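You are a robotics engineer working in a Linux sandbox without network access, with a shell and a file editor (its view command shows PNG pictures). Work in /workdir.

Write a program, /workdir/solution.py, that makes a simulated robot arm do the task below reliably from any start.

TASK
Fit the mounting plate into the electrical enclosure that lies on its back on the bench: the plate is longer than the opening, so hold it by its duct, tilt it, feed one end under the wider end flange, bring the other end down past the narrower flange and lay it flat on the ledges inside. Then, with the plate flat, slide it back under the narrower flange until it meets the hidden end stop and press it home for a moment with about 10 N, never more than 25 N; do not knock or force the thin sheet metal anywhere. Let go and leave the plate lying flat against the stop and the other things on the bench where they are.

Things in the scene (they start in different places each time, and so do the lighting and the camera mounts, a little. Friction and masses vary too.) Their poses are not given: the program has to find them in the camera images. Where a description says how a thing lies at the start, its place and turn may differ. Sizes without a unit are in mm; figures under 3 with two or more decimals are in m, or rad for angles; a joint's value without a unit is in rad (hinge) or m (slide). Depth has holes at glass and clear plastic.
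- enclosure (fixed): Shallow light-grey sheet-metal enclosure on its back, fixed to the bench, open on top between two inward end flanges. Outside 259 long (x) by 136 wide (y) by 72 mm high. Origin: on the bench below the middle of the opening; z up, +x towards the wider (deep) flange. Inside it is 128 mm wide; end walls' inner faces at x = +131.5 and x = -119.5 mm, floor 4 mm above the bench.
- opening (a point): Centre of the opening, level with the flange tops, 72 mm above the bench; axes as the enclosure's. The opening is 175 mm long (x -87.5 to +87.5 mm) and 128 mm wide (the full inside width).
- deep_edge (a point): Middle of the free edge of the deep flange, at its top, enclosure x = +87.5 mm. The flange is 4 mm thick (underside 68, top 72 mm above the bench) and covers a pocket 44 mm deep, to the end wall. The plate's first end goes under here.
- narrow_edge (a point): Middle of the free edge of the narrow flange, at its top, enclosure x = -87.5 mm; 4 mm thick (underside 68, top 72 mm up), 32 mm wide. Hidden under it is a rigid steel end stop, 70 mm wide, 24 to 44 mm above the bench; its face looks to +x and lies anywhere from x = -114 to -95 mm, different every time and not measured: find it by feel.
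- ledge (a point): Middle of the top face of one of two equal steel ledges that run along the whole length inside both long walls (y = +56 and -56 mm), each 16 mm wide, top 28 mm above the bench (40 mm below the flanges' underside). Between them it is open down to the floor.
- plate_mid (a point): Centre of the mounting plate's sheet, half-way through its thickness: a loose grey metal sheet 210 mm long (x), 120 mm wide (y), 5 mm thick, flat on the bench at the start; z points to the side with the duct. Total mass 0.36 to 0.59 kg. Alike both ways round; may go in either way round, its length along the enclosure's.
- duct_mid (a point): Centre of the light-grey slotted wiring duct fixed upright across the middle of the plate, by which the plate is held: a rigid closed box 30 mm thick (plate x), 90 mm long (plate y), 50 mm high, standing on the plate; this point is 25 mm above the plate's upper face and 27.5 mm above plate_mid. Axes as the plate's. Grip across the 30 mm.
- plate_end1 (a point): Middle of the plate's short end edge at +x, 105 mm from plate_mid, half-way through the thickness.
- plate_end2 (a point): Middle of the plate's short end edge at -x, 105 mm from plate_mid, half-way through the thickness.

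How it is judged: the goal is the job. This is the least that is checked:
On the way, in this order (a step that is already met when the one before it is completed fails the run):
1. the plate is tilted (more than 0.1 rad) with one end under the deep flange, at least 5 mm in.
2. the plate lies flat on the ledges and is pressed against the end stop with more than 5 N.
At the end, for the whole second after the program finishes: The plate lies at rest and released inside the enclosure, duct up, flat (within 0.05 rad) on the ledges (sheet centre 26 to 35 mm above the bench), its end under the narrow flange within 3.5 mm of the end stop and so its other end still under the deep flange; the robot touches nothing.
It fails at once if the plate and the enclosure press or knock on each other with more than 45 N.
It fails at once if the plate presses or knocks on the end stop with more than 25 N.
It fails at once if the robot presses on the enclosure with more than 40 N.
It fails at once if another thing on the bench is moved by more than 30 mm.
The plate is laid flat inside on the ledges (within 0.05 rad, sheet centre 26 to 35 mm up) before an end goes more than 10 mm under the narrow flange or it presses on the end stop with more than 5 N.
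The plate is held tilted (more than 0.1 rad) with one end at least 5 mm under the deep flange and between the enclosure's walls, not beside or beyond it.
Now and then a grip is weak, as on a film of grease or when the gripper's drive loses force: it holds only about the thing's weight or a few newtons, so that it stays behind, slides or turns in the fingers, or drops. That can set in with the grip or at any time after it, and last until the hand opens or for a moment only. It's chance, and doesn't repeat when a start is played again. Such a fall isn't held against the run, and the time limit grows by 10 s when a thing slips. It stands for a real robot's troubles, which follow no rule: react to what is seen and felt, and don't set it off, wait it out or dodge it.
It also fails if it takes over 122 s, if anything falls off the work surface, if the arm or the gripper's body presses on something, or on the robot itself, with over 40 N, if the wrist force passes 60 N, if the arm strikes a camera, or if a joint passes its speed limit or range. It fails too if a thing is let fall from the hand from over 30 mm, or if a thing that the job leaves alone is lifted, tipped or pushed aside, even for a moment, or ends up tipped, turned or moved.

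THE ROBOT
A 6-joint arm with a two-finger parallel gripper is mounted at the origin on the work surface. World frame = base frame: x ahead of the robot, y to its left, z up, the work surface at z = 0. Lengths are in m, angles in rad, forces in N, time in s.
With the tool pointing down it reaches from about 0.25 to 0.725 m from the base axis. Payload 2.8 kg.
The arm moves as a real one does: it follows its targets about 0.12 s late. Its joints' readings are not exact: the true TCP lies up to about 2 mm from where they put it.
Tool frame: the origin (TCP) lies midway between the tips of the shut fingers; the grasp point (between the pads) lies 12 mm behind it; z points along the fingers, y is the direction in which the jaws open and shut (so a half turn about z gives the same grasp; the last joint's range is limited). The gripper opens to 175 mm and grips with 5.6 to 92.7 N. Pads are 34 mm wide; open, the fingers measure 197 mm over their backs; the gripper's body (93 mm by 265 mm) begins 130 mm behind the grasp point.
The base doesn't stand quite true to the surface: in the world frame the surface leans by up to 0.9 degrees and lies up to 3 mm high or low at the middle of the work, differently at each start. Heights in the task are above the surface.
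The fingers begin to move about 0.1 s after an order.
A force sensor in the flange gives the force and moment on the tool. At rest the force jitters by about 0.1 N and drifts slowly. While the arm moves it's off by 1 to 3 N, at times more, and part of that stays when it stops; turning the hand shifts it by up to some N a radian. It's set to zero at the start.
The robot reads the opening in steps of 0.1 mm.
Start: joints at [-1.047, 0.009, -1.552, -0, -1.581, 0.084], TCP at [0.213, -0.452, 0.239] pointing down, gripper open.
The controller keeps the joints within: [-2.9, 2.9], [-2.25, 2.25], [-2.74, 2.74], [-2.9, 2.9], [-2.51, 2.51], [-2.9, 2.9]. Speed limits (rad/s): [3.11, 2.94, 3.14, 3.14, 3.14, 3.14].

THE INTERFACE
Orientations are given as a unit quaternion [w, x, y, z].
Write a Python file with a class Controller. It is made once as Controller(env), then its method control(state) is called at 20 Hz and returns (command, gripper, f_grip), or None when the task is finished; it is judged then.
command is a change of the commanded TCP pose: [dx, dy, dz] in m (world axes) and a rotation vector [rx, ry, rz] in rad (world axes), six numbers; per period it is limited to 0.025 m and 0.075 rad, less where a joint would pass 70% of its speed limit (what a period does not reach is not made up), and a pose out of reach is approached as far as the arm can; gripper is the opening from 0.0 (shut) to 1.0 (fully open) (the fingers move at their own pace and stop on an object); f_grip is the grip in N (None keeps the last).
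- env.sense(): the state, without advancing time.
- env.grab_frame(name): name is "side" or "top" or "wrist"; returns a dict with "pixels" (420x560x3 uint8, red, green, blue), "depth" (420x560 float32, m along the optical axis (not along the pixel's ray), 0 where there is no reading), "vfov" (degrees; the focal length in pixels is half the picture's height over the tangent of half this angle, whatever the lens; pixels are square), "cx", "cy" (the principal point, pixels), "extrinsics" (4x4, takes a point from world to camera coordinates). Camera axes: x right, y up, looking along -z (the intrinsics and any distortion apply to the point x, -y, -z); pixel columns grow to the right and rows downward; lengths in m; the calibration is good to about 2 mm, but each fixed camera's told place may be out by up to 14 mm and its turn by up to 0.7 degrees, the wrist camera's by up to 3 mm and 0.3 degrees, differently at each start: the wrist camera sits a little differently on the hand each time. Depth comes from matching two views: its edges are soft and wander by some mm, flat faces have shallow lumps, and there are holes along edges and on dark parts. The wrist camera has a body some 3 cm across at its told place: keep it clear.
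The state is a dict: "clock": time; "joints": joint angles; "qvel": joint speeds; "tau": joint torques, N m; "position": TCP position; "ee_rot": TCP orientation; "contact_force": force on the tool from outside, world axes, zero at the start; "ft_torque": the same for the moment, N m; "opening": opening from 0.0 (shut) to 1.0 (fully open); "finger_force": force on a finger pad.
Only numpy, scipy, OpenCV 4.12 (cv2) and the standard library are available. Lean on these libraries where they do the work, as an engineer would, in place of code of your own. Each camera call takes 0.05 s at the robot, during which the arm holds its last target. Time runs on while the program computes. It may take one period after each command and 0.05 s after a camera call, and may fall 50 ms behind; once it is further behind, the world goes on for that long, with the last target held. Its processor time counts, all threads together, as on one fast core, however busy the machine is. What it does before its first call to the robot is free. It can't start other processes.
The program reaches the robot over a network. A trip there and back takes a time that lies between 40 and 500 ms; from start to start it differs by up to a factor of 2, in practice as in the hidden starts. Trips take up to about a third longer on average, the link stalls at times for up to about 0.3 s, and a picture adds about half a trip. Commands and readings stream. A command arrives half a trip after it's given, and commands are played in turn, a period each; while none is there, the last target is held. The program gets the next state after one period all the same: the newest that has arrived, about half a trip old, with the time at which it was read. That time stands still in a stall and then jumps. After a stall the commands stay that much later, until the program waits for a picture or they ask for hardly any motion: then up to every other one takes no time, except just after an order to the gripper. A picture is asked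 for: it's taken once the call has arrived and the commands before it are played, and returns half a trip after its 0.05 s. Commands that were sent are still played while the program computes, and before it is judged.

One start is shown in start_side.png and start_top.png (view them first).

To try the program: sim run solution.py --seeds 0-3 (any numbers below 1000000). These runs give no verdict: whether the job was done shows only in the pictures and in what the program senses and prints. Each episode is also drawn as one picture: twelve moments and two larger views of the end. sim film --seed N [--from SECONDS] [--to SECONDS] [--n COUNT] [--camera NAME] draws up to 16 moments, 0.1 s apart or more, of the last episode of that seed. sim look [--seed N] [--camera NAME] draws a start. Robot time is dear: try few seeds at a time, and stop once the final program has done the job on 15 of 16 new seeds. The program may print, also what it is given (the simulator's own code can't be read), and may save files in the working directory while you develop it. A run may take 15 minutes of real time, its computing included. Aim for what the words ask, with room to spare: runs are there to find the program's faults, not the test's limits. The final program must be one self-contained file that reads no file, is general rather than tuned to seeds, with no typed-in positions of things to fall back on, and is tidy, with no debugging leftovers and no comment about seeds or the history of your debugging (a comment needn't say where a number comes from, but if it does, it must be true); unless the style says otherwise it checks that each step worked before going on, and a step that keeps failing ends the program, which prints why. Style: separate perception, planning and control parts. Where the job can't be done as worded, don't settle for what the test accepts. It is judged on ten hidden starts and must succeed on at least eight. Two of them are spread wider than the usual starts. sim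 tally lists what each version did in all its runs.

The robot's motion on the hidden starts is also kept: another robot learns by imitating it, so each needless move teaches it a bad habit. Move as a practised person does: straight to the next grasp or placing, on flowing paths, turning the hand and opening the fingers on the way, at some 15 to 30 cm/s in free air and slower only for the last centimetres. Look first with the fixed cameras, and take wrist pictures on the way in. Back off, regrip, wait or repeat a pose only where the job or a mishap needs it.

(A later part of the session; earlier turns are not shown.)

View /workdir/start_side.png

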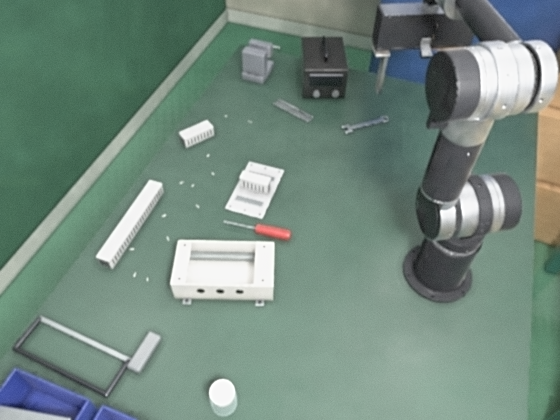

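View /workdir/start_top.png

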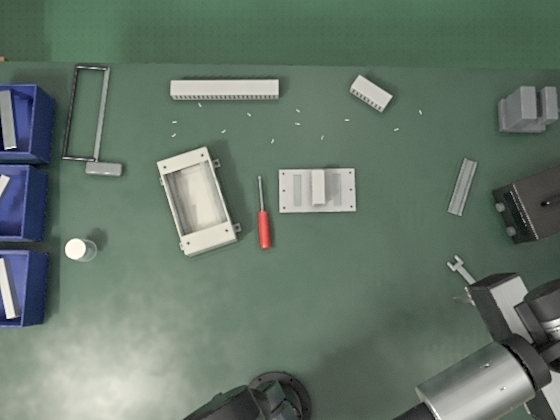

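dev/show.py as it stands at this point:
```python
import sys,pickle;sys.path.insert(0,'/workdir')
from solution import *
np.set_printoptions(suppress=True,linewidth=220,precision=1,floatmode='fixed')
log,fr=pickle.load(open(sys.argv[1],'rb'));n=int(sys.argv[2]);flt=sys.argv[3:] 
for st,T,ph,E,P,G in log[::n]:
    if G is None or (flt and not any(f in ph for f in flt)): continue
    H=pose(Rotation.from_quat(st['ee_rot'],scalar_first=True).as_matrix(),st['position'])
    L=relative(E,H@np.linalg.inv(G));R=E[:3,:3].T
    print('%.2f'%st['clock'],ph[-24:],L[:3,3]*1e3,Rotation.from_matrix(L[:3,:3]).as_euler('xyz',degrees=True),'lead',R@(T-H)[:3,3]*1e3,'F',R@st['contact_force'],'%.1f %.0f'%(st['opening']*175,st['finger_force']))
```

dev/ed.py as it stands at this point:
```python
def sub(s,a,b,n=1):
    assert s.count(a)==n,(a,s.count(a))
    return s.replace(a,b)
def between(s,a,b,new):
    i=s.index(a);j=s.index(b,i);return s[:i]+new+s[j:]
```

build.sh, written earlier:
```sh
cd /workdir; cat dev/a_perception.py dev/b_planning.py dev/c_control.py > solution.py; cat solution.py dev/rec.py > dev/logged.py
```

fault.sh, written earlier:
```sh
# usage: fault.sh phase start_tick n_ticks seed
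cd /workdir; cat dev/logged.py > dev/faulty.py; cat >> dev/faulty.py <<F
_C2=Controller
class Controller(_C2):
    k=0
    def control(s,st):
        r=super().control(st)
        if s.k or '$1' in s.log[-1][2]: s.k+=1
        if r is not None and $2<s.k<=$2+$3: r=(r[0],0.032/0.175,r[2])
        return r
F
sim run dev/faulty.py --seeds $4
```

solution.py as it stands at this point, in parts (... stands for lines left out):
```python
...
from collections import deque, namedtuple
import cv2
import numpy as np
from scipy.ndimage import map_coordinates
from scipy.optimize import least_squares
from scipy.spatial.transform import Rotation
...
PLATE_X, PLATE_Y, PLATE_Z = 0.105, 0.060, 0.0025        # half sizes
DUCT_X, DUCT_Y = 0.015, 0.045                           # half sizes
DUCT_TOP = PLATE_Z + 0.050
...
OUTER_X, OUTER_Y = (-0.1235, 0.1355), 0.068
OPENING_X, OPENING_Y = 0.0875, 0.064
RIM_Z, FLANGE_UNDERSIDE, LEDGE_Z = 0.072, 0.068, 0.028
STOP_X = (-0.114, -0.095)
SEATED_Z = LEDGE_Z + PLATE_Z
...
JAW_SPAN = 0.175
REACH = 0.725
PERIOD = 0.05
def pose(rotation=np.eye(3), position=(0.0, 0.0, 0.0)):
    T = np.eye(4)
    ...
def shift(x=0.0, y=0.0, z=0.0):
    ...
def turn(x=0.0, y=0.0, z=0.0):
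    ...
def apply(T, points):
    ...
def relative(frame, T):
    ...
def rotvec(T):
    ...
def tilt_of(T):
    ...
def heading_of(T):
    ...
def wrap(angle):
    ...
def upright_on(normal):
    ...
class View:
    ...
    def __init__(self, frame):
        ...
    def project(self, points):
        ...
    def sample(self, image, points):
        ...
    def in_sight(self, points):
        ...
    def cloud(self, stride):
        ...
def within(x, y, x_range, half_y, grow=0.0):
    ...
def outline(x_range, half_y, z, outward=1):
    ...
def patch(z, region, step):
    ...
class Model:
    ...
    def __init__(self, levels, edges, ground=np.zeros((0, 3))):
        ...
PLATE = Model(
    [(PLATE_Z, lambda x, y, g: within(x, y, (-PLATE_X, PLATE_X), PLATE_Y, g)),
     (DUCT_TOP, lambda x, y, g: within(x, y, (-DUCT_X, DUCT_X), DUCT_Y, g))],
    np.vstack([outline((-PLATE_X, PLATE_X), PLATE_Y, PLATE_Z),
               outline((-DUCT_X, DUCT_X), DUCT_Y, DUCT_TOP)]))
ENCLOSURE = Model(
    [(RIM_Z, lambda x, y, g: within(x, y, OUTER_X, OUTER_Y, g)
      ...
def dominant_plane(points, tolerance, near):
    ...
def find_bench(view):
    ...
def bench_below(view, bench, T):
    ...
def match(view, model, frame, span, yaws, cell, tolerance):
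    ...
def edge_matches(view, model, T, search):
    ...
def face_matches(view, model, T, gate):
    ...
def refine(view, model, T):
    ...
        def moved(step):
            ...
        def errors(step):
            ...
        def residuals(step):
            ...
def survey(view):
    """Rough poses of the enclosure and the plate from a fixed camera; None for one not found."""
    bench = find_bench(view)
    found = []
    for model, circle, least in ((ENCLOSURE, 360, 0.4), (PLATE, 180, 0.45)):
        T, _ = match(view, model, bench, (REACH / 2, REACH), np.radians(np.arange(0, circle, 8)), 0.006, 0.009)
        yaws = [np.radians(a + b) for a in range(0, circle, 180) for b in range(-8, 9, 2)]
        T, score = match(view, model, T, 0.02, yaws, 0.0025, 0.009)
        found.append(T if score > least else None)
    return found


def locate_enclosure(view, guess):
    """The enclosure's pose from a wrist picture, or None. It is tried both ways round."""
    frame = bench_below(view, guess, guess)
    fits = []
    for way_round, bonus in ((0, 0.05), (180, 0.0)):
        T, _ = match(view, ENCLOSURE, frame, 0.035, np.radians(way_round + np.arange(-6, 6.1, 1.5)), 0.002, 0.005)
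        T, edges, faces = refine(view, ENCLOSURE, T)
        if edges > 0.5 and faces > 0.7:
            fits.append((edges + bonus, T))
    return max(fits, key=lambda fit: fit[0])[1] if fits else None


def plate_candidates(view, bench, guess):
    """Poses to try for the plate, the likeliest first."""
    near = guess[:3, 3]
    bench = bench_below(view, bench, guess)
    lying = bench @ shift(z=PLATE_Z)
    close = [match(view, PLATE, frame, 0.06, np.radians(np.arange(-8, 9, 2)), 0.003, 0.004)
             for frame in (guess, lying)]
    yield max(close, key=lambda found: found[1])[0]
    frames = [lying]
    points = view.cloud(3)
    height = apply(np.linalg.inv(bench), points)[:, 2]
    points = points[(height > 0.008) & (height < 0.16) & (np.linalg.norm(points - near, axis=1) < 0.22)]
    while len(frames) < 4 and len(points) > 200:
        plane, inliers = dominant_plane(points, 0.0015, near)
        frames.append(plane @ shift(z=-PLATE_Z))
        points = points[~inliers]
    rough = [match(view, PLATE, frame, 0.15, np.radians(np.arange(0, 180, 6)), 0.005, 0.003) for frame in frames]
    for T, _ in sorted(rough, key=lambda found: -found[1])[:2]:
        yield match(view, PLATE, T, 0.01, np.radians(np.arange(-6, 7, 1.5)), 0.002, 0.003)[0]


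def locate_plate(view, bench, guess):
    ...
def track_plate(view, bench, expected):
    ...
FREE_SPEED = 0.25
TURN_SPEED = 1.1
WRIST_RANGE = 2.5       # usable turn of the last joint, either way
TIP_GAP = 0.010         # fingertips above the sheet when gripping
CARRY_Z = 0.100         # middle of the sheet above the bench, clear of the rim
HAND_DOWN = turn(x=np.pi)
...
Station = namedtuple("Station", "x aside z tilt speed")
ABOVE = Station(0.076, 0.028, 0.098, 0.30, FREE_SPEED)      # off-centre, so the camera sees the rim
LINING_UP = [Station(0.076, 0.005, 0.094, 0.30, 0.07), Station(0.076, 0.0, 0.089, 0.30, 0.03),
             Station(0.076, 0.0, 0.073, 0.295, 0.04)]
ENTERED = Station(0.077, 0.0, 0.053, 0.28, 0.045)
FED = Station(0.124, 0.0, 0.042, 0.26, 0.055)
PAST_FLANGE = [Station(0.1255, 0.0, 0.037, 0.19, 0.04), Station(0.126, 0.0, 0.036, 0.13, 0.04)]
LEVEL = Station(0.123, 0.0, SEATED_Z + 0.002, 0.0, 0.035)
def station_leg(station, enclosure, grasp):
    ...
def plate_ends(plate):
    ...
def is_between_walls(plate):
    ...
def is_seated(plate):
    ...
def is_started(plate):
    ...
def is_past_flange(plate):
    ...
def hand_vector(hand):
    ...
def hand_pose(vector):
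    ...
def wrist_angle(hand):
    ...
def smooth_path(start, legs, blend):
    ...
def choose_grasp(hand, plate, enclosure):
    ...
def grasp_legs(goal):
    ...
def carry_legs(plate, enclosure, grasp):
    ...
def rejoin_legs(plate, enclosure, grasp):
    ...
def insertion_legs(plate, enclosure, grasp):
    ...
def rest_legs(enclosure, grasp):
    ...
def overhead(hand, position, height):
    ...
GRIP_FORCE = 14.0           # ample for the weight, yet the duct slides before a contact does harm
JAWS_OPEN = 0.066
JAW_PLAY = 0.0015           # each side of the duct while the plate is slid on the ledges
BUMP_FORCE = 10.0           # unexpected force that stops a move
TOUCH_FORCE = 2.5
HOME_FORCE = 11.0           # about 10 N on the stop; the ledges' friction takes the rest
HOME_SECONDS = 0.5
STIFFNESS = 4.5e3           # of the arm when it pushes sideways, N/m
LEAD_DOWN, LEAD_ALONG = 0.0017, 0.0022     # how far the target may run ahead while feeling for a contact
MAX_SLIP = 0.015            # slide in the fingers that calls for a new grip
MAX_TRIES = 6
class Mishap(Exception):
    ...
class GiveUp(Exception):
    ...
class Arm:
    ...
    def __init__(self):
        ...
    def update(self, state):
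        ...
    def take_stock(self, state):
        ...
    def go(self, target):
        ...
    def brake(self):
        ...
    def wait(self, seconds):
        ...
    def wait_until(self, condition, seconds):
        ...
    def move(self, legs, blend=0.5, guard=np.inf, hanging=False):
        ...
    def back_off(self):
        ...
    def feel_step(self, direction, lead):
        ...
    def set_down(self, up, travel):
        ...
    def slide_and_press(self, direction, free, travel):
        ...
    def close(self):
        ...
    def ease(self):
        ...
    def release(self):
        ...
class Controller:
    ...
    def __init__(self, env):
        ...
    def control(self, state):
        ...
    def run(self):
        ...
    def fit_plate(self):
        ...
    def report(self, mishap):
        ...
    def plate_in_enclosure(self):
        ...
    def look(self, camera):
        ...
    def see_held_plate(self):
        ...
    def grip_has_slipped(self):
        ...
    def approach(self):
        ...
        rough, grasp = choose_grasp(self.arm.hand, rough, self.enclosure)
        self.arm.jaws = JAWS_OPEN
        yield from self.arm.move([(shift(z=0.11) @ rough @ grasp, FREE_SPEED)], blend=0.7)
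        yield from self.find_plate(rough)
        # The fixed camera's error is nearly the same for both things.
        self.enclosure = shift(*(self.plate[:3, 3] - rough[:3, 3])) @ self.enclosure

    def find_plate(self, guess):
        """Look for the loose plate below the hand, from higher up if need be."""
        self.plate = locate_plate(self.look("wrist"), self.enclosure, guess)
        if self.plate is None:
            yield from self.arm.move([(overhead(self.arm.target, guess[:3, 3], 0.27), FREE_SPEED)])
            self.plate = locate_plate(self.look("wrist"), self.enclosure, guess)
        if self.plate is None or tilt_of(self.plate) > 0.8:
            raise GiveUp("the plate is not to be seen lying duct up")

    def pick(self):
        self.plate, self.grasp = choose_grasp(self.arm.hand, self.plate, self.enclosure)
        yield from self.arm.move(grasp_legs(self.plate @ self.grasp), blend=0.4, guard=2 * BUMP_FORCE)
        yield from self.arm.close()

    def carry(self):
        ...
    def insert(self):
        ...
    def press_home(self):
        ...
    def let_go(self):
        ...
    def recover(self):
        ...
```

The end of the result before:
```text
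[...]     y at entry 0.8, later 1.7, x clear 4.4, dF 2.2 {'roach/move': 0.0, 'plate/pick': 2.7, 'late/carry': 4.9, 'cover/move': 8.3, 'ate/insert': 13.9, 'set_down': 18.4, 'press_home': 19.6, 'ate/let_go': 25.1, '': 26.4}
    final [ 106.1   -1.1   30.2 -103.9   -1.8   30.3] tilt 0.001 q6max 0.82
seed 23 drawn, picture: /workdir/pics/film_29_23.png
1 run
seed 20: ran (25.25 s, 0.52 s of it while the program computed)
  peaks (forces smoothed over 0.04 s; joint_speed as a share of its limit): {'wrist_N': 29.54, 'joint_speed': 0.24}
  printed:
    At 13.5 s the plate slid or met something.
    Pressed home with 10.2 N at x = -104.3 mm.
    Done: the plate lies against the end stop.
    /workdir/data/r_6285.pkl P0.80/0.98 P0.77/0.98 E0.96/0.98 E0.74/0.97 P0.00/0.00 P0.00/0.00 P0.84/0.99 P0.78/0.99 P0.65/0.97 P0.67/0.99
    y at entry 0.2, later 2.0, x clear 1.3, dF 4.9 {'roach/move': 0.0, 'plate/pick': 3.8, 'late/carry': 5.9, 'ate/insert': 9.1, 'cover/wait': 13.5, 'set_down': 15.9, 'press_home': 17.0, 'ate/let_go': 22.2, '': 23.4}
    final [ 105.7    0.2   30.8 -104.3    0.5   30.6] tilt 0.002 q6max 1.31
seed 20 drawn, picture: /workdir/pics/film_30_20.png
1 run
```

```bash
cd /workdir; python3 - <<'E'
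import pickle,cv2,numpy as np
log,fr=pickle.load(open('data/r_61401.pkl','rb'));print(len(fr),[(f[2]['clock'],f[2]['position'].round(3),f[2]['opening']) for f in fr])
I=[f[1]['pixels'][...,::-1] for f in fr[2:5]]
log,fr=pickle.load(open('data/r_74944.pkl','rb'));I+=[f[1]['pixels'][...,::-1] for f in fr[2:5]]
cv2.imwrite('pics/w0.png',np.vstack([np.hstack(I[:3]),np.hstack(I[3:])]))
E
python3 dev/show.py data/r_61401.pkl 2 | awk '$1>7.6 && $1<10.5'
```

View /workdir/pics/w0.png

View /workdir/pics/film_28_22.png

```text
5 [(0.3, array([ 0.213, -0.452,  0.238]), 1.0001143249113982), (3.975, array([0.539, 0.083, 0.131]), 0.3772036126672001), (8.7583, array([ 0.584, -0.099,  0.14 ]), 0.18273693837887273), (10.875, array([ 0.583, -0.105,  0.169]), 0.3772036126672001), (12.3583, array([ 0.579, -0.104,  0.271]), 0.3772036126672001)]
7.62 fit_plate/carry/move [ -13.1 -185.8  106.7] [ -0.6   3.1 -15.8] lead [ -6.3 124.8  17.0] F [ 0.5 -2.5 -4.5] 29.9 14
7.72 fit_plate/carry/move [ -14.4 -164.3  111.1] [ -0.8   4.9 -13.7] lead [ -6.4 120.5  15.1] F [-0.2 -2.1 -4.4] 29.9 14
7.83 fit_plate/carry/move [ -15.9 -137.6  115.4] [ -1.0   7.1 -11.1] lead [ -6.0 104.2  12.4] F [ 0.4 -2.0 -4.0] 29.9 14
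7.92 fit_plate/carry/move [ -17.6 -113.2  119.0] [-1.1  9.3 -8.7] lead [-5.0 84.3  9.5] F [-0.2 -1.1 -5.2] 29.9 14
8.03 fit_plate/carry/move [-19.2 -89.1 122.6] [-1.0 11.5 -6.2] lead [-3.9 61.1  6.1] F [ 0.7 -0.8 -4.9] 29.9 14
8.12 fit_plate/carry/wait [-20.6 -66.4 126.0] [-0.7 13.5 -4.0] lead [-2.9 38.5  2.9] F [ 0.1 -0.2 -4.7] 29.9 14
8.22 fit_plate/insert/move [-21.7 -56.3 122.0] [-0.6 14.1 -3.5] lead [-1.8 19.8  0.2] F [ 0.3  0.5 -4.7] 29.9 14
9.03 fit_plate/insert/move [-24.4 -36.6 123.3] [-0.2 16.2 -1.3] lead [ 0.3  0.9 -0.9] F [ 0.1 -0.7 -0.1] 32.0 0
9.12 fit_plate/insert/move [-24.3 -36.4 123.2] [-0.2 16.2 -1.3] lead [ 0.2  3.7 -0.6] F [-0.1 -0.6  0.2] 32.0 0
9.22 fit_plate/insert/move [-24.3 -36.4 123.1] [-0.2 16.2 -1.3] lead [ 0.2  8.9 -0.1] F [ 0.1 -0.5 -0.1] 32.0 0
9.32 fit_plate/insert/move [-24.3 -36.3 123.1] [-0.2 16.2 -1.3] lead [ 0.2 15.4  0.5] F [ 0.0 -0.8 -0.2] 32.0 0
9.43 fit_plate/insert/move [-24.1 -35.7 123.1] [-0.2 16.2 -1.2] lead [ 0.1 21.6  1.0] F [-0.2 -0.8 -0.0] 32.0 0
9.53 fit_plate/insert/move [-23.5 -33.5 122.8] [-0.2 16.2 -1.1] lead [-0.5 25.2  1.2] F [-0.5 -1.0  0.1] 18.2 0
9.62 ate/insert/move/go/brake [-22.9 -28.9 122.4] [-0.2 16.3 -0.9] lead [-1.1 24.0  1.7] F [ 0.1 -1.1 -0.5] 2.6 0
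9.72 recover/move [-23.5 -22.0 123.2] [-0.1 16.6 -0.7] lead [-0.6 17.8  0.9] F [ 0.3 -0.5  0.0] 0.4 0
9.82 recover/move [-23.8 -15.5 123.9] [-0.1 16.8 -0.5] lead [-0.3  9.8  1.8] F [ 0.2 -0.2 -0.1] 0.4 0
9.93 recover/move [-23.9  -8.8 124.2] [-0.0 17.0 -0.3] lead [-0.0 -1.6  6.7] F [-0.3 -0.1 -0.8] 0.4 0
10.02 recover/move [-23.9  -5.2 124.0] [ 0.0 17.1 -0.2] lead [  0.3 -13.0  15.3] F [-0.5  0.3 -0.4] 0.4 0
10.12 recover/move [-24.4  -3.8 124.4] [ 0.0 17.1 -0.1] lead [  1.1 -21.9  23.3] F [-0.1 -1.6 -0.6] 3.3 0
10.22 recover/move [-24.1  -4.2 126.4] [-0.1 16.4 -0.3] lead [  1.3 -25.9  25.9] F [ 0.6 -0.3 -1.3] 25.8 0
10.32 recover/move [-22.0  -7.1 130.5] [-0.2 14.1 -0.4] lead [  0.1 -24.2  23.1] F [ 1.6  1.0 -0.7] 48.6 0
10.43 recover/find_plate/move [-20.8 -14.6 139.1] [-0.3  9.5 -0.3] lead [  0.7 -16.9  14.6] F [ 1.0 -0.3 -0.3] 64.1 0
```

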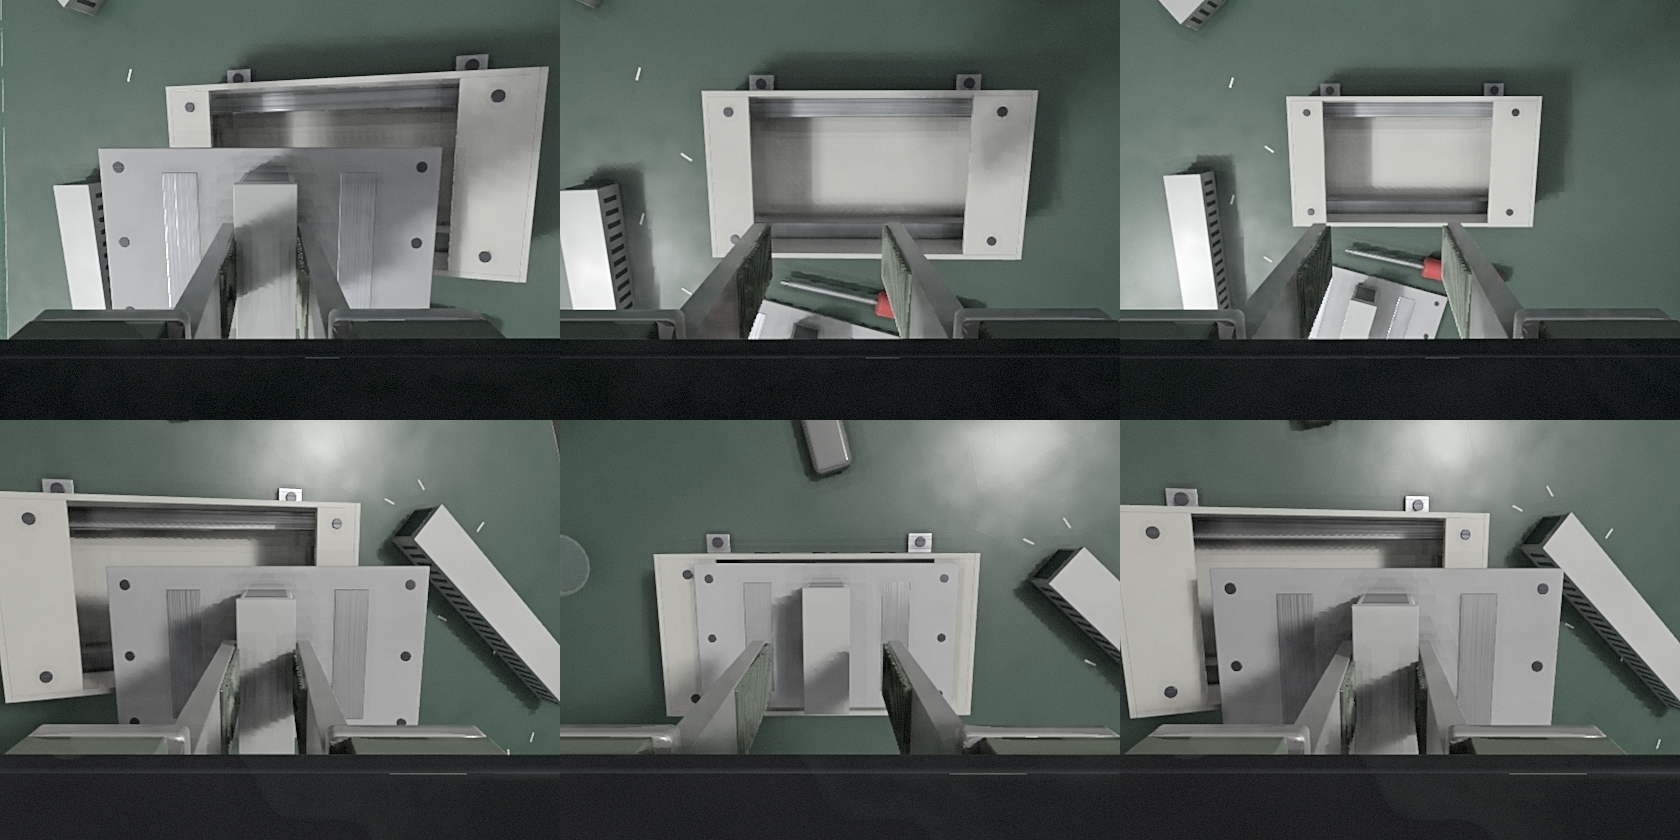

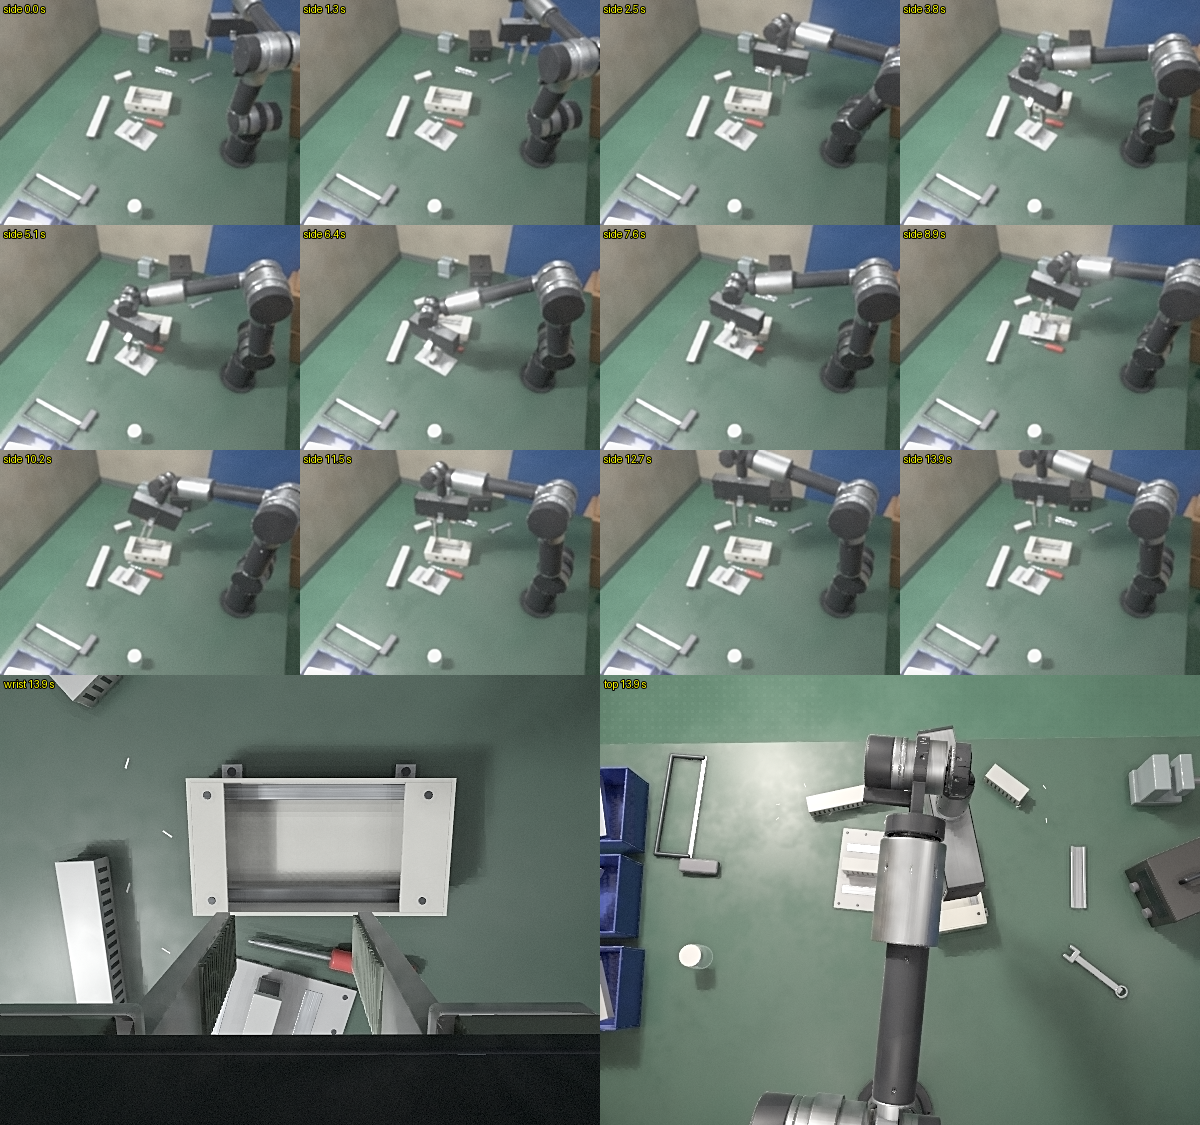

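```bash
cd /workdir; python3 - <<'E'
import sys,pickle,glob;sys.path.insert(0,'/workdir')
from solution import *
R=[];Y=[]
for g in glob.glob('data/r_*'):
    log,fr=pickle.load(open(g,'rb'));v=View(fr[0][1]);E,P=survey(v)
    Et=log[-1][3];ys=np.radians(np.arange(-8,9,2));r=[];y=[]
    for tol in (.009,.014,.02,.028,.036):
        a=match(v,ENCLOSURE,E,.02,ys,.0025,tol);b=match(v,ENCLOSURE,E,.02,ys+np.pi,.0025,tol)
        r.append(a[1]-b[1]);y.append(a[1])
    R.append(r);Y.append(y);assert E[:3,0]@Et[:3,0]>0
print(np.round([np.min(R,0),np.mean(R,0),np.std(R,0),np.min(Y,0)],3),len(R))
E
```

```text
[[0.004 0.015 0.033 0.056 0.065]
 [0.063 0.091 0.112 0.124 0.114]
 [0.027 0.029 0.029 0.026 0.026]
 [0.631 0.685 0.699 0.696 0.623]] 19
```

```bash
cd /workdir; python3 - <<'E'
import sys;sys.path.insert(0,'dev')
from ed import *
s=open('dev/a_perception.py').read()
s=between(s,"    for model, circle, least in","def locate_enclosure",'''    # The rim's depth edges are soft: a wide tolerance keeps the flanges at their true widths.
    for model, circle, tolerance, least in ((ENCLOSURE, 360, 0.028, 0.45), (PLATE, 180, 0.009, 0.47)):
        T, _ = match(view, model, bench, (REACH / 2, REACH), np.radians(np.arange(0, circle, 8)), 0.006, 0.009)
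        yaws = [np.radians(a + b) for a in range(0, circle, 180) for b in range(-8, 9, 2)]
        T, score = match(view, model, T, 0.02, yaws, 0.0025, tolerance)
        found.append(T if score > least else None)
    return found


''')
s=sub(s,"frame, 0.15, np","frame, 0.17, np")
open('dev/a_perception.py','w').write(s)
s=open('dev/b_planning.py').read()
s+='''

def search_poses(hand):
    """Higher places to look from: first behind the hand, where its body blocks the view, then ahead."""
    for ahead in (-0.15, 0.08):
        spot = (hand[:3, 3] + ahead * hand[:3, 0])[:2]
        radius = np.linalg.norm(spot)
        yield overhead(hand, spot * np.clip(radius, 0.3, REACH - 0.07) / radius, 0.27)
'''
open('dev/b_planning.py','w').write(s)
s=open('dev/c_control.py').read()
s=between(s,"    def find_plate","        if self.plate is None or",'''    def find_plate(self, guess):
        """Look for the loose plate below the hand, and round about if it is not there."""
        self.plate = locate_plate(self.look("wrist"), self.enclosure, guess)
        for hand in search_poses(self.arm.target):
            if self.plate is not None:
                break
            yield from self.arm.move([(hand, FREE_SPEED)])
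            below = pose(guess[:3, :3], (hand[0, 3], hand[1, 3], guess[2, 3]))
            self.plate = locate_plate(self.look("wrist"), self.enclosure, below)
''')
open('dev/c_control.py','w').write(s)
E
sh dev/build.sh; sh dev/fault.sh carry 40 6 22; sh dev/fault.sh carry 47 6 24; sh dev/fault.sh carry 42 6 25; sed -n '/^# Planning/,$p' solution.py
```

```text
seed 22: ran (27.58 s, 0.38 s of it while the program computed)
  peaks (forces smoothed over 0.04 s; joint_speed as a share of its limit): {'wrist_N': 13.48, 'joint_speed': 0.34}
  printed:
    At 7.4 s the plate slipped out of the fingers.
    Pressed home with 10.7 N at x = -102.6 mm.
    Done: the plate lies against the end stop.
    /workdir/data/r_61401.pkl P0.83/0.98 P0.80/0.96 P0.87/0.97 E0.97/0.99 E0.79/0.95 P0.78/0.99 P0.58/0.97
    y at entry 0.3, later 2.0, x clear 4.7, dF 2.9 {'roach/move': 0.0, 'plate/pick': 3.5, 'late/carry': 6.0, 'cover/move': 7.4, 'ate/insert': 13.0, 'set_down': 17.7, 'press_home': 19.0, 'ate/let_go': 24.4, '': 25.6}
    final [ 108.2    1.    30.4 -101.8    1.4   30.4] tilt 0.002 q6max 2.04
seed 22 drawn, picture: /workdir/pics/film_31_22.png
1 run
seed 24: ran (44.71 s, 1.17 s of it while the program computed)
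  peaks (forces smoothed over 0.04 s; joint_speed as a share of its limit): {'wrist_N': 12.48, 'joint_speed': 0.28}
  printed:
    At 9.8 s the plate slipped out of the fingers.
    At 20.3 s the plate slid or met something.
    At 26.3 s the plate slid in the fingers; it is laid on the flanges for a new grip.
    /workdir/data/r_7682.pkl P0.73/0.98 P0.34/0.90 P0.34/0.74 P0.00/0.00 P0.47/0.86 P0.38/0.98 E1.00/0.98 E0.78/0.97 P0.23/0.99 P0.23/0.79 P0.72/0.99 P0.75/0.99 E1.00/0.95 E0.75/0.98 P0.00/0.00 P0.68/0.97 P0.67/1.00 E0.97/0.97 E0.78/0.95
    y at entry 0.9, later 2.4, x clear 4.6, dF 5.6 {'roach/move': 0.0, 'plate/pick': 4.2, 'late/carry': 6.5, 'cover/move': 9.8, 'find_plate': 10.7, 'ate/insert': 17.5, 'cover/wait': 20.3, 'set_down': 24.2}
    Pressed home with 10.4 N at x = -96.8 mm.
    Done: the plate lies against the end stop.
    /workdir/data/r_7682.pkl P0.73/0.98 P0.34/0.90 P0.34/0.74 P0.00/0.00 P0.47/0.86 P0.38/0.98 E1.00/0.98 E0.78/0.97 P0.23/0.99 P0.23/0.79 P0.72/0.99 P0.75/0.99 E1.00/0.95 E0.75/0.98 P0.00/0.00 P0.68/0.97 P0.67/1.00 E0.97/0.97 E0.78/0.95 P0.72/0.99 P0.64/0.99
    y at entry 0.9, later 2.4, x clear 4.6, dF 5.6 {'roach/move': 0.0, 'plate/pick': 4.2, 'late/carry': 6.5, 'cover/move': 9.8, 'find_plate': 10.7, 'ate/insert': 17.5, 'cover/wait': 20.3, 'set_down': 24.2, 'press_home': 36.6, 'ate/let_go': 41.4, '': 42.7}
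    final [112.7   3.5  30.4 -97.3  -1.2  30.5] tilt 0.008 q6max 1.48
seed 24 drawn, picture: /workdir/pics/film_32_24.png
1 run
seed 25: ran (30.17 s, 0.62 s of it while the program computed)
  peaks (forces smoothed over 0.04 s; joint_speed as a share of its limit): {'wrist_N': 13.29, 'joint_speed': 0.22}
  printed:
    At 8.0 s the plate slipped out of the fingers.
    Pressed home with 10.6 N at x = -108.9 mm.
    Done: the plate lies against the end stop.
    /workdir/data/r_72079.pkl P0.86/0.97 P0.00/0.00 P0.92/0.97 P0.82/0.98 E0.94/0.99 E0.74/0.96 P0.71/0.99 P0.60/0.99
    y at entry 0.5, later 2.5, x clear 4.8, dF 3.1 {'roach/move': 0.0, 'plate/pick': 2.7, 'late/carry': 4.9, 'cover/move': 8.0, 'ate/insert': 14.0, 'set_down': 18.7, 'press_home': 19.9, 'ate/let_go': 26.9, '': 28.2}
    final [ 102.1   -1.2   30.8 -107.9   -1.3   30.7] tilt 0.001 q6max 1.19
seed 25 drawn, picture: /workdir/pics/film_33_25.png
1 run
# Planning
# ======================================================================================

FREE_SPEED = 0.25
TURN_SPEED = 1.1
WRIST_RANGE = 2.5       # usable turn of the last joint, either way
TIP_GAP = 0.010         # fingertips above the sheet when gripping
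CARRY_Z = 0.100         # middle of the sheet above the bench, clear of the rim
HAND_DOWN = turn(x=np.pi)

# A station of the insertion: where the middle of the plate's leading end is in the enclosure
# (`aside` counts away from the wrist camera), the plate's tilt, and the speed on the way there.
Station = namedtuple("Station", "x aside z tilt speed")
ABOVE = Station(0.076, 0.028, 0.098, 0.30, FREE_SPEED)      # off-centre, so the camera sees the rim
LINING_UP = [Station(0.076, 0.005, 0.094, 0.30, 0.07), Station(0.076, 0.0, 0.089, 0.30, 0.03),
             Station(0.076, 0.0, 0.073, 0.295, 0.04)]
ENTERED = Station(0.077, 0.0, 0.053, 0.28, 0.045)
FED = Station(0.124, 0.0, 0.042, 0.26, 0.055)
PAST_FLANGE = [Station(0.1255, 0.0, 0.037, 0.19, 0.04), Station(0.126, 0.0, 0.036, 0.13, 0.04)]
LEVEL = Station(0.123, 0.0, SEATED_Z + 0.002, 0.0, 0.035)


def station_leg(station, enclosure, grasp):
    """Hand pose and speed for a station; the camera is on the hand's +x side."""
    end = shift(station.x, -station.aside * np.sign(grasp[1, 0]), station.z)
    return enclosure @ end @ turn(y=station.tilt) @ shift(x=-PLATE_X) @ grasp, station.speed


def plate_ends(plate):
    """The middles of the plate's two ends, the one with the larger x first."""
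    ends = apply(plate, [(PLATE_X, 0, 0), (-PLATE_X, 0, 0)])
    return ends[np.argsort(-ends[:, 0])]


def is_between_walls(plate):
    """This test and the next three take the plate's pose in the enclosure's frame."""
    ends = plate_ends(plate)
    return (abs(ends[:, 1]) < 0.015).all() and abs(plate[0, 3]) < 0.05 and abs(plate[2, 1]) < 0.15


def is_seated(plate):
    return is_between_walls(plate) and tilt_of(plate) < 0.03 and abs(plate[2, 3] - SEATED_Z) < 0.003


def is_started(plate):
    """The leading end is down inside the enclosure, so the insertion can go on from here."""
    return is_between_walls(plate) and plate_ends(plate)[0, 2] < FLANGE_UNDERSIDE - 0.005


def is_past_flange(plate):
    return plate_ends(plate)[1, 2] < FLANGE_UNDERSIDE - 0.004


def hand_vector(hand):
    """Position, lean and heading of the hand; the heading is unwrapped as the last joint turns."""
    lean = upright_on(-hand[:3, 2])
    azimuth = np.arctan2(hand[1, 3], hand[0, 3])
    return np.r_[hand[:3, 3], rotvec(lean)[:2], azimuth + wrap(heading_of(relative(lean, hand)) - azimuth)]


def hand_pose(vector):
    return shift(*vector[:3]) @ turn(*vector[3:5]) @ turn(z=vector[5]) @ HAND_DOWN


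def wrist_angle(hand):
    """Roughly the angle of the last joint."""
    return np.arctan2(hand[1, 3], hand[0, 3]) - hand_vector(hand)[5]


def smooth_path(start, legs, blend):
    """Hand poses, one per period, along (pose, speed) legs with the corners rounded over `blend` s."""
    knots, times = [hand_vector(start)], [0.0]
    for hand, speed in legs:
        knots.append(hand_vector(hand))
        step = knots[-1] - knots[-2]
        sweep = np.hypot(np.linalg.norm(step[:3]), PLATE_X * np.linalg.norm(step[3:5]))
        times.append(times[-1] + max(sweep / speed, abs(step[5]) / TURN_SPEED, 1e-3))
    window = np.hanning(round(blend / PERIOD) + 1)
    ticks = np.arange(-len(window) + 3, np.ceil(times[-1] / PERIOD) + len(window) - 1) * PERIOD
    columns = [np.convolve(np.interp(ticks, times, column), window / window.sum(), "valid")
               for column in np.transpose(knots)]
    return [hand_pose(vector) for vector in np.transpose(columns)]


def choose_grasp(hand, plate, enclosure):
    """Pick the way round of the plate and of the hand that needs the least turning of the wrist.

    Returns the plate's pose, its +x end to lead, and the hand's pose in the plate's frame.
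    """
    inside = is_started(relative(enclosure, plate))
    options = []
    for plate_turn in (0.0, np.pi):
        turned = plate @ turn(z=plate_turn)
        if inside and turned[:3, 0] @ enclosure[:3, 0] < 0:
            continue
        for hand_turn in (np.pi / 2, -np.pi / 2):
            grasp = shift(z=PLATE_Z + TIP_GAP) @ turn(z=hand_turn) @ HAND_DOWN
            look, _ = station_leg(ABOVE, enclosure, grasp)
            now, pick, place = wrist_angle(hand), wrist_angle(turned @ grasp), wrist_angle(look)
            overshoots = look[:3, 0] @ (enclosure[:3, 3] - plate[:3, 3]) < 0
            cost = (abs(pick - now) + 1.5 * abs(place - pick) + 0.7 * overshoots
                    + 100 * max(0.0, max(abs(pick), abs(place)) - WRIST_RANGE))
            options.append((cost, turned, grasp))
    return min(options, key=lambda option: option[0])[1:]


def grasp_legs(goal):
    return [(goal @ shift(z=-0.065), 0.18), (goal @ shift(z=-0.012), 0.15), (goal, 0.06)]


def carry_legs(plate, enclosure, grasp):
    """Draw the plate out if an end is under a flange, lift it and take it above the opening."""
    local = relative(enclosure, plate)
    legs = []
    for end in plate_ends(local):
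        if end[2] < FLANGE_UNDERSIDE and is_between_walls(local) and abs(end[0]) > OPENING_X - 0.008:
            way_out = (local[:3, 3] - end) / PLATE_X
            local = shift(*(way_out * (abs(end[0]) - OPENING_X + 0.012) + (0, 0, 0.005))) @ local
            legs.append((enclosure @ local @ grasp, 0.04))
            break
    rise = max(CARRY_Z - plate_ends(local)[:, 2].min(), 0.015)
    legs.append((enclosure @ shift(z=rise) @ local @ grasp, 0.16))
    return legs + [station_leg(ABOVE, enclosure, grasp)]


def rejoin_legs(plate, enclosure, grasp):
    """Lift a plate that is part of the way in off whatever it rests on, back onto the insertion path."""
    local = relative(enclosure, plate)
    leading = plate_ends(local)[0]
    if is_past_flange(local):
        station = Station(LEVEL.x, 0.0, PAST_FLANGE[-1].z, max(-local[2, 0], 0.0), 0.03)
    else:
        share = np.clip((leading[0] - ENTERED.x) / (FED.x - ENTERED.x), 0.0, 1.0)
        station = Station(*(np.array(ENTERED) * (1 - share) + np.array(FED) * share))._replace(speed=0.04)
    return [station_leg(station, enclosure, grasp)]


def insertion_legs(plate, enclosure, grasp):
    """From wherever the plate is on its way in to level just above the ledges."""
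    local = relative(enclosure, plate)
    if not is_started(local):
        stations = [*LINING_UP, ENTERED, FED, *PAST_FLANGE, LEVEL]
    elif not is_past_flange(local):
        stations = [FED, *PAST_FLANGE, LEVEL]
    else:
        stations = [LEVEL]
    return [station_leg(station, enclosure, grasp) for station in stations]


def rest_legs(enclosure, grasp):
    """Level just above the two flanges, where the plate can be put down."""
    return [(enclosure @ shift(z=RIM_Z + PLATE_Z + height) @ grasp, speed)
            for height, speed in ((0.020, 0.10), (0.003, 0.04))]


def overhead(hand, position, height):
    """An upright hand pose with the present heading over a position."""
    return hand_pose(np.r_[position[:2], height, 0.0, 0.0, hand_vector(hand)[5]])


def search_poses(hand):
    """Higher places to look from: first behind the hand, where its body blocks the view, then ahead."""
    for ahead in (-0.15, 0.08):
        spot = (hand[:3, 3] + ahead * hand[:3, 0])[:2]
        radius = np.linalg.norm(spot)
        yield overhead(hand, spot * np.clip(radius, 0.3, REACH - 0.07) / radius, 0.27)


# ======================================================================================
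# Control
# ======================================================================================

GRIP_FORCE = 14.0           # ample for the weight, yet the duct slides before a contact does harm
JAWS_OPEN = 0.066
JAW_PLAY = 0.0015           # each side of the duct while the plate is slid on the ledges
BUMP_FORCE = 10.0           # unexpected force that stops a move
TOUCH_FORCE = 2.5
HOME_FORCE = 11.0           # about 10 N on the stop; the ledges' friction takes the rest
HOME_SECONDS = 0.5
STIFFNESS = 4.5e3           # of the arm when it pushes sideways, N/m
LEAD_DOWN, LEAD_ALONG = 0.0017, 0.0022     # how far the target may run ahead while feeling for a contact
MAX_SLIP = 0.015            # slide in the fingers that calls for a new grip
MAX_TRIES = 6


class Mishap(Exception):
    """A step did not work; it may be tried again."""


class GiveUp(Exception):
    """The job cannot be finished."""


class Arm:
    """Motion primitives: generators that yield one robot command per period."""

    def __init__(self):
        self.state = self.target = self.lost_at = None
        self.fresh = True
        self.jaws = JAW_SPAN
        self.holding = False
        self.forces = deque(maxlen=3)
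        self.trail = deque(maxlen=40)

    def update(self, state):
        self.fresh = self.state is None or state["clock"] > self.state["clock"]
        self.state = state
        self.hand = pose(Rotation.from_quat(state["ee_rot"], scalar_first=True).as_matrix(), state["position"])
        self.opening = state["opening"] * JAW_SPAN
        self.forces.append(np.array(state["contact_force"]))
        self.force = np.mean(self.forces, axis=0)
        if self.target is None:
            self.target = self.hand

    def take_stock(self, state):
        """Go on from a state read with all commands played."""
        self.trail.clear()
        self.forces.clear()
        self.update(state)
        miss = relative(self.target, self.hand)
        if np.linalg.norm(miss[:3, 3]) > 0.006 or np.linalg.norm(rotvec(miss)) > 0.03:
            self.target = self.hand

    def go(self, target):
        change = np.r_[target[:3, 3] - self.target[:3, 3], rotvec(target @ np.linalg.inv(self.target))]
        self.trail.append(self.target)
        self.target = target
        yield change, self.jaws / JAW_SPAN, GRIP_FORCE
        if self.holding and self.opening < DUCT_X:
            self.holding = False
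            self.lost_at = self.hand[:3, 3]
            yield from self.brake()
            raise Mishap("the plate slipped out of the fingers")

    def brake(self):
        last, speed = hand_vector(self.target), hand_vector(self.target) - hand_vector(self.trail[-1])
        speed[2] = max(speed[2], 0.0)
        for share in np.cumsum((0.75, 0.5, 0.25)):
            yield from self.go(hand_pose(last + share * speed))

    def wait(self, seconds):
        for _ in range(round(seconds / PERIOD)):
            yield from self.go(self.target)

    def wait_until(self, condition, seconds):
        for _ in range(round(seconds / PERIOD)):
            if condition():
                return True
            yield from self.go(self.target)
        return condition()

    def move(self, legs, blend=0.5, guard=np.inf, hanging=False):
        """Follow the legs. Back off if the force changes by more than `guard`, or if a plate that
        should be hanging free stops weighing on the hand."""
        unloaded = self.force
        for target in smooth_path(self.target, legs, blend):
            yield from self.go(target)
            changes = np.array(self.forces)[-2:] - unloaded
            lightened = hanging and changes[:, 2].min() > TOUCH_FORCE
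            if lightened or np.linalg.norm(changes[-1]) > guard:
                yield from self.back_off()
                raise Mishap("the plate slid or met something" if self.holding else "the hand met something")

    def back_off(self):
        """Retrace the path quickly to a little before where the contact was felt."""
        trail = list(self.trail)
        felt_at = np.argmin([np.linalg.norm(past[:3, 3] - self.hand[:3, 3]) for past in trail])
        for target in trail[max(felt_at - 3, 0):][::3][::-1]:
            yield from self.go(target)
        yield from self.wait(0.2)

    def feel_step(self, direction, lead):
        """How far to advance this period towards an expected contact.

        The target is kept within `lead` of the last reading, which bounds the force at the touch
        whatever the link's delay; a slow creep on top of that gets past the joints' friction.
        """
        ahead = (self.target[:3, 3] - self.hand[:3, 3]) @ direction
        return np.clip(lead - ahead, 0.001 * PERIOD * self.fresh, 0.010 * PERIOD)

    def set_down(self, up, travel):
        """Lower the plate until its weight comes off the hand, or by `travel` at most."""
        hanging = self.force
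        while travel > 0 and (self.force - hanging) @ up < TOUCH_FORCE:
            step = self.feel_step(-up, LEAD_DOWN)
            travel -= step
            yield from self.go(shift(*(-up * step)) @ self.target)

    def slide_and_press(self, direction, free, travel):
        """Push along `direction` until a stop is met, and press on it; return the pressing force.

        The drag of sliding is measured over the first `free` m, where there can be no stop.
        """
        start, unloaded = self.hand[:3, 3], self.force
        drag, pressed = 0.0, 0.0
        for _ in range(round(25.0 / PERIOD)):
            gone = (self.hand[:3, 3] - start) @ direction
            felt = (unloaded - self.force) @ direction - drag
            if gone > travel:
                raise Mishap("no stop was felt")
            if gone < free:
                if felt + drag > BUMP_FORCE:
                    raise Mishap("the plate jammed before the stop")
                drag = min(drag + 0.2 * felt, 4.0)
            pressed = pressed + PERIOD * self.fresh if felt > 0.85 * HOME_FORCE else 0.0
            if pressed >= HOME_SECONDS or felt > 1.7 * HOME_FORCE:
                return felt
            if felt > 0.4 * HOME_FORCE:
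                step = max(HOME_FORCE - felt, 0.0) / STIFFNESS * PERIOD * self.fresh
            else:
                step = self.feel_step(direction, LEAD_ALONG)
            yield from self.go(shift(*(direction * step)) @ self.target)
        raise Mishap("the pressing force was not reached")

    def close(self):
        self.jaws = 0.0
        yield from self.wait_until(lambda: self.state["finger_force"] > GRIP_FORCE / 2 or self.opening < DUCT_X, 2.0)
        if abs(self.opening - 2 * DUCT_X) > 0.004:
            raise Mishap("the fingers did not close on the duct")
        self.holding = True

    def ease(self):
        """Open just enough for the plate to lie by its own weight, still between the fingers."""
        self.holding, self.jaws = False, 2 * (DUCT_X + JAW_PLAY)
        yield from self.wait(0.2)

    def release(self):
        self.holding, self.jaws = False, JAWS_OPEN
        if not (yield from self.wait_until(lambda: self.opening > 2 * DUCT_X + 0.006, 2.5)):
            raise GiveUp("the fingers do not open")


class Controller:
    """The job, step by step. `plate` and `enclosure` are world poses, `grasp` the hand's on the plate."""

    def __init__(self, env):
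        self.env = env
        self.arm = Arm()
        self.enclosure = self.plate = self.grasp = None
        self.script = self.run()

    def control(self, state):
        self.arm.update(state)
        return next(self.script, None)

    def run(self):
        try:
            yield from self.approach()
            for _ in range(MAX_TRIES):
                try:
                    yield from self.fit_plate()
                    print("Done: the plate lies against the end stop.")
                    return
                except Mishap as mishap:
                    self.report(mishap)
                yield from self.recover()
            raise GiveUp(f"still not fitted after {MAX_TRIES} tries")
        except (GiveUp, Mishap) as reason:
            print(f"Stopped: {reason}.")

    def fit_plate(self):
        if not self.arm.holding:
            yield from self.pick()
        if not is_started(self.plate_in_enclosure()):
            yield from self.carry()
        if not is_seated(self.plate_in_enclosure()):
            yield from self.insert()
        yield from self.press_home()
        yield from self.let_go()

    def report(self, mishap):
        print(f"At {self.arm.state['clock']:.1f} s {mishap}.")

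    def plate_in_enclosure(self):
        return relative(self.enclosure, self.plate)

    def look(self, camera):
        view = View(self.env.grab_frame(camera))
        self.arm.take_stock(self.env.sense())
        return view

    def see_held_plate(self):
        """Measure how the plate sits between the fingers now; return the picture."""
        for _ in range(2):
            view = self.look("wrist")
            expected = self.arm.hand @ np.linalg.inv(self.grasp)
            plate = track_plate(view, self.enclosure, expected)
            if plate is not None:
                break
            yield from self.arm.wait(0.2)
        else:
            raise (GiveUp if self.arm.holding else Mishap)("the plate cannot be made out between the fingers")
        if is_started(relative(self.enclosure, plate)):
            # The walls hide the plate's long edges, so the hand tells its sideways place better.
            across = self.enclosure[:3, 1]
            plate = shift(*(across * ((expected - plate)[:3, 3] @ across))) @ plate
        self.plate, self.grasp = plate, relative(plate, self.arm.hand)
        return view

    def grip_has_slipped(self):
        return self.grasp[2, 3] > PLATE_Z + TIP_GAP + MAX_SLIP or tilt_of(self.grasp @ HAND_DOWN) > 0.12

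    def approach(self):
        """Find both things with a fixed camera, go above the plate and measure it with the wrist camera."""
        for camera in ("top", "side", "top"):
            self.enclosure, rough = survey(self.look(camera))
            if self.enclosure is not None and rough is not None:
                break
        else:
            raise GiveUp("the enclosure or the plate is not in the fixed cameras' pictures")
        rough, grasp = choose_grasp(self.arm.hand, rough, self.enclosure)
        self.arm.jaws = JAWS_OPEN
        yield from self.arm.move([(shift(z=0.11) @ rough @ grasp, FREE_SPEED)], blend=0.7)
        yield from self.find_plate(rough)
        # The fixed camera's error is nearly the same for both things.
        self.enclosure = shift(*(self.plate[:3, 3] - rough[:3, 3])) @ self.enclosure

    def find_plate(self, guess):
        """Look for the loose plate below the hand, and round about if it is not there."""
        self.plate = locate_plate(self.look("wrist"), self.enclosure, guess)
        for hand in search_poses(self.arm.target):
            if self.plate is not None:
                break
            yield from self.arm.move([(hand, FREE_SPEED)])
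            below = pose(guess[:3, :3], (hand[0, 3], hand[1, 3], guess[2, 3]))
            self.plate = locate_plate(self.look("wrist"), self.enclosure, below)
        if self.plate is None or tilt_of(self.plate) > 0.8:
            raise GiveUp("the plate is not to be seen lying duct up")

    def pick(self):
        self.plate, self.grasp = choose_grasp(self.arm.hand, self.plate, self.enclosure)
        yield from self.arm.move(grasp_legs(self.plate @ self.grasp), blend=0.4, guard=2 * BUMP_FORCE)
        yield from self.arm.close()

    def carry(self):
        """Bring the plate above the opening and measure both in one picture."""
        for _ in range(3):
            yield from self.arm.move(carry_legs(self.plate, self.enclosure, self.grasp), blend=0.7)
            yield from self.arm.wait(0.1)
            view = yield from self.see_held_plate()
            enclosure = locate_enclosure(view, self.enclosure)
            if enclosure is None:
                continue
            same_way_round = enclosure[:3, 0] @ self.enclosure[:3, 0] > 0
            self.enclosure = enclosure
            if same_way_round:
                break
            self.plate = self.plate @ turn(z=np.pi)
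            self.grasp = turn(z=np.pi) @ self.grasp
        else:
            raise GiveUp("the enclosure cannot be made out from above")
        if self.grip_has_slipped():
            yield from self.arm.move(rest_legs(self.enclosure, self.grasp), guard=BUMP_FORCE)
            yield from self.arm.set_down(self.enclosure[:3, 2], 0.006)
            yield from self.arm.release()
            raise Mishap("the plate slid in the fingers; it is laid on the flanges for a new grip")

    def insert(self):
        """Feed the leading end under the deep flange, swing the other down and touch the ledges."""
        if is_started(self.plate_in_enclosure()):
            yield from self.arm.move(rejoin_legs(self.plate, self.enclosure, self.grasp), guard=2 * BUMP_FORCE)
            yield from self.arm.wait(0.1)
            yield from self.see_held_plate()
        legs = insertion_legs(self.plate, self.enclosure, self.grasp)
        yield from self.arm.move(legs, blend=0.55, guard=BUMP_FORCE, hanging=True)
        yield from self.arm.set_down(self.enclosure[:3, 2], 0.005)

    def press_home(self):
        """Check that the plate lies flat on the ledges, then slide it to the stop and press."""
        arm = self.arm
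        yield from arm.ease()
        yield from self.see_held_plate()
        if not is_seated(self.plate_in_enclosure()):
            raise Mishap("the plate is not flat on the ledges")
        if self.grip_has_slipped():
            raise Mishap("the fingers are not well placed on the duct")
        start, back = arm.hand[:3, 3], -self.enclosure[:3, 0]
        end = plate_ends(self.plate_in_enclosure())[1, 0] + JAW_PLAY
        force = yield from arm.slide_and_press(back, free=end - STOP_X[1] - 0.005, travel=end - STOP_X[0] + 0.006)
        slid = (arm.hand[:3, 3] - start) @ back
        self.plate = shift(*(back * (slid - JAW_PLAY))) @ self.plate
        print(f"Pressed home with {force:.1f} N at x = {(end - slid) * 1e3:.1f} mm.")

    def let_go(self):
        """Open, draw the hand up and check that the plate has stayed where it was pressed."""
        home = self.plate_in_enclosure()
        yield from self.arm.release()
        yield from self.arm.move([(shift(z=0.08) @ self.arm.target, 0.18)])
        yield from self.find_plate(self.plate)
        now = self.plate_in_enclosure()
        if not is_seated(now) or now[0, 3] > home[0, 3] + 0.003:
            raise Mishap("the plate has not stayed at the stop")

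    def recover(self):
        """Find out where the plate is after a mishap."""
        arm = self.arm
        if arm.holding:
            try:
                yield from self.see_held_plate()
                yield from arm.wait(PERIOD)
                return
            except Mishap as mishap:
                self.report(mishap)
        if arm.lost_at is None:
            yield from arm.release()
        above = overhead(arm.target, arm.hand[:3, 3] if arm.lost_at is None else arm.lost_at, 0.17)
        arm.jaws, arm.lost_at = JAWS_OPEN, None
        yield from arm.move([(above, 0.18)])
        yield from self.find_plate(shift(z=-0.12) @ above @ np.linalg.inv(self.grasp))
```

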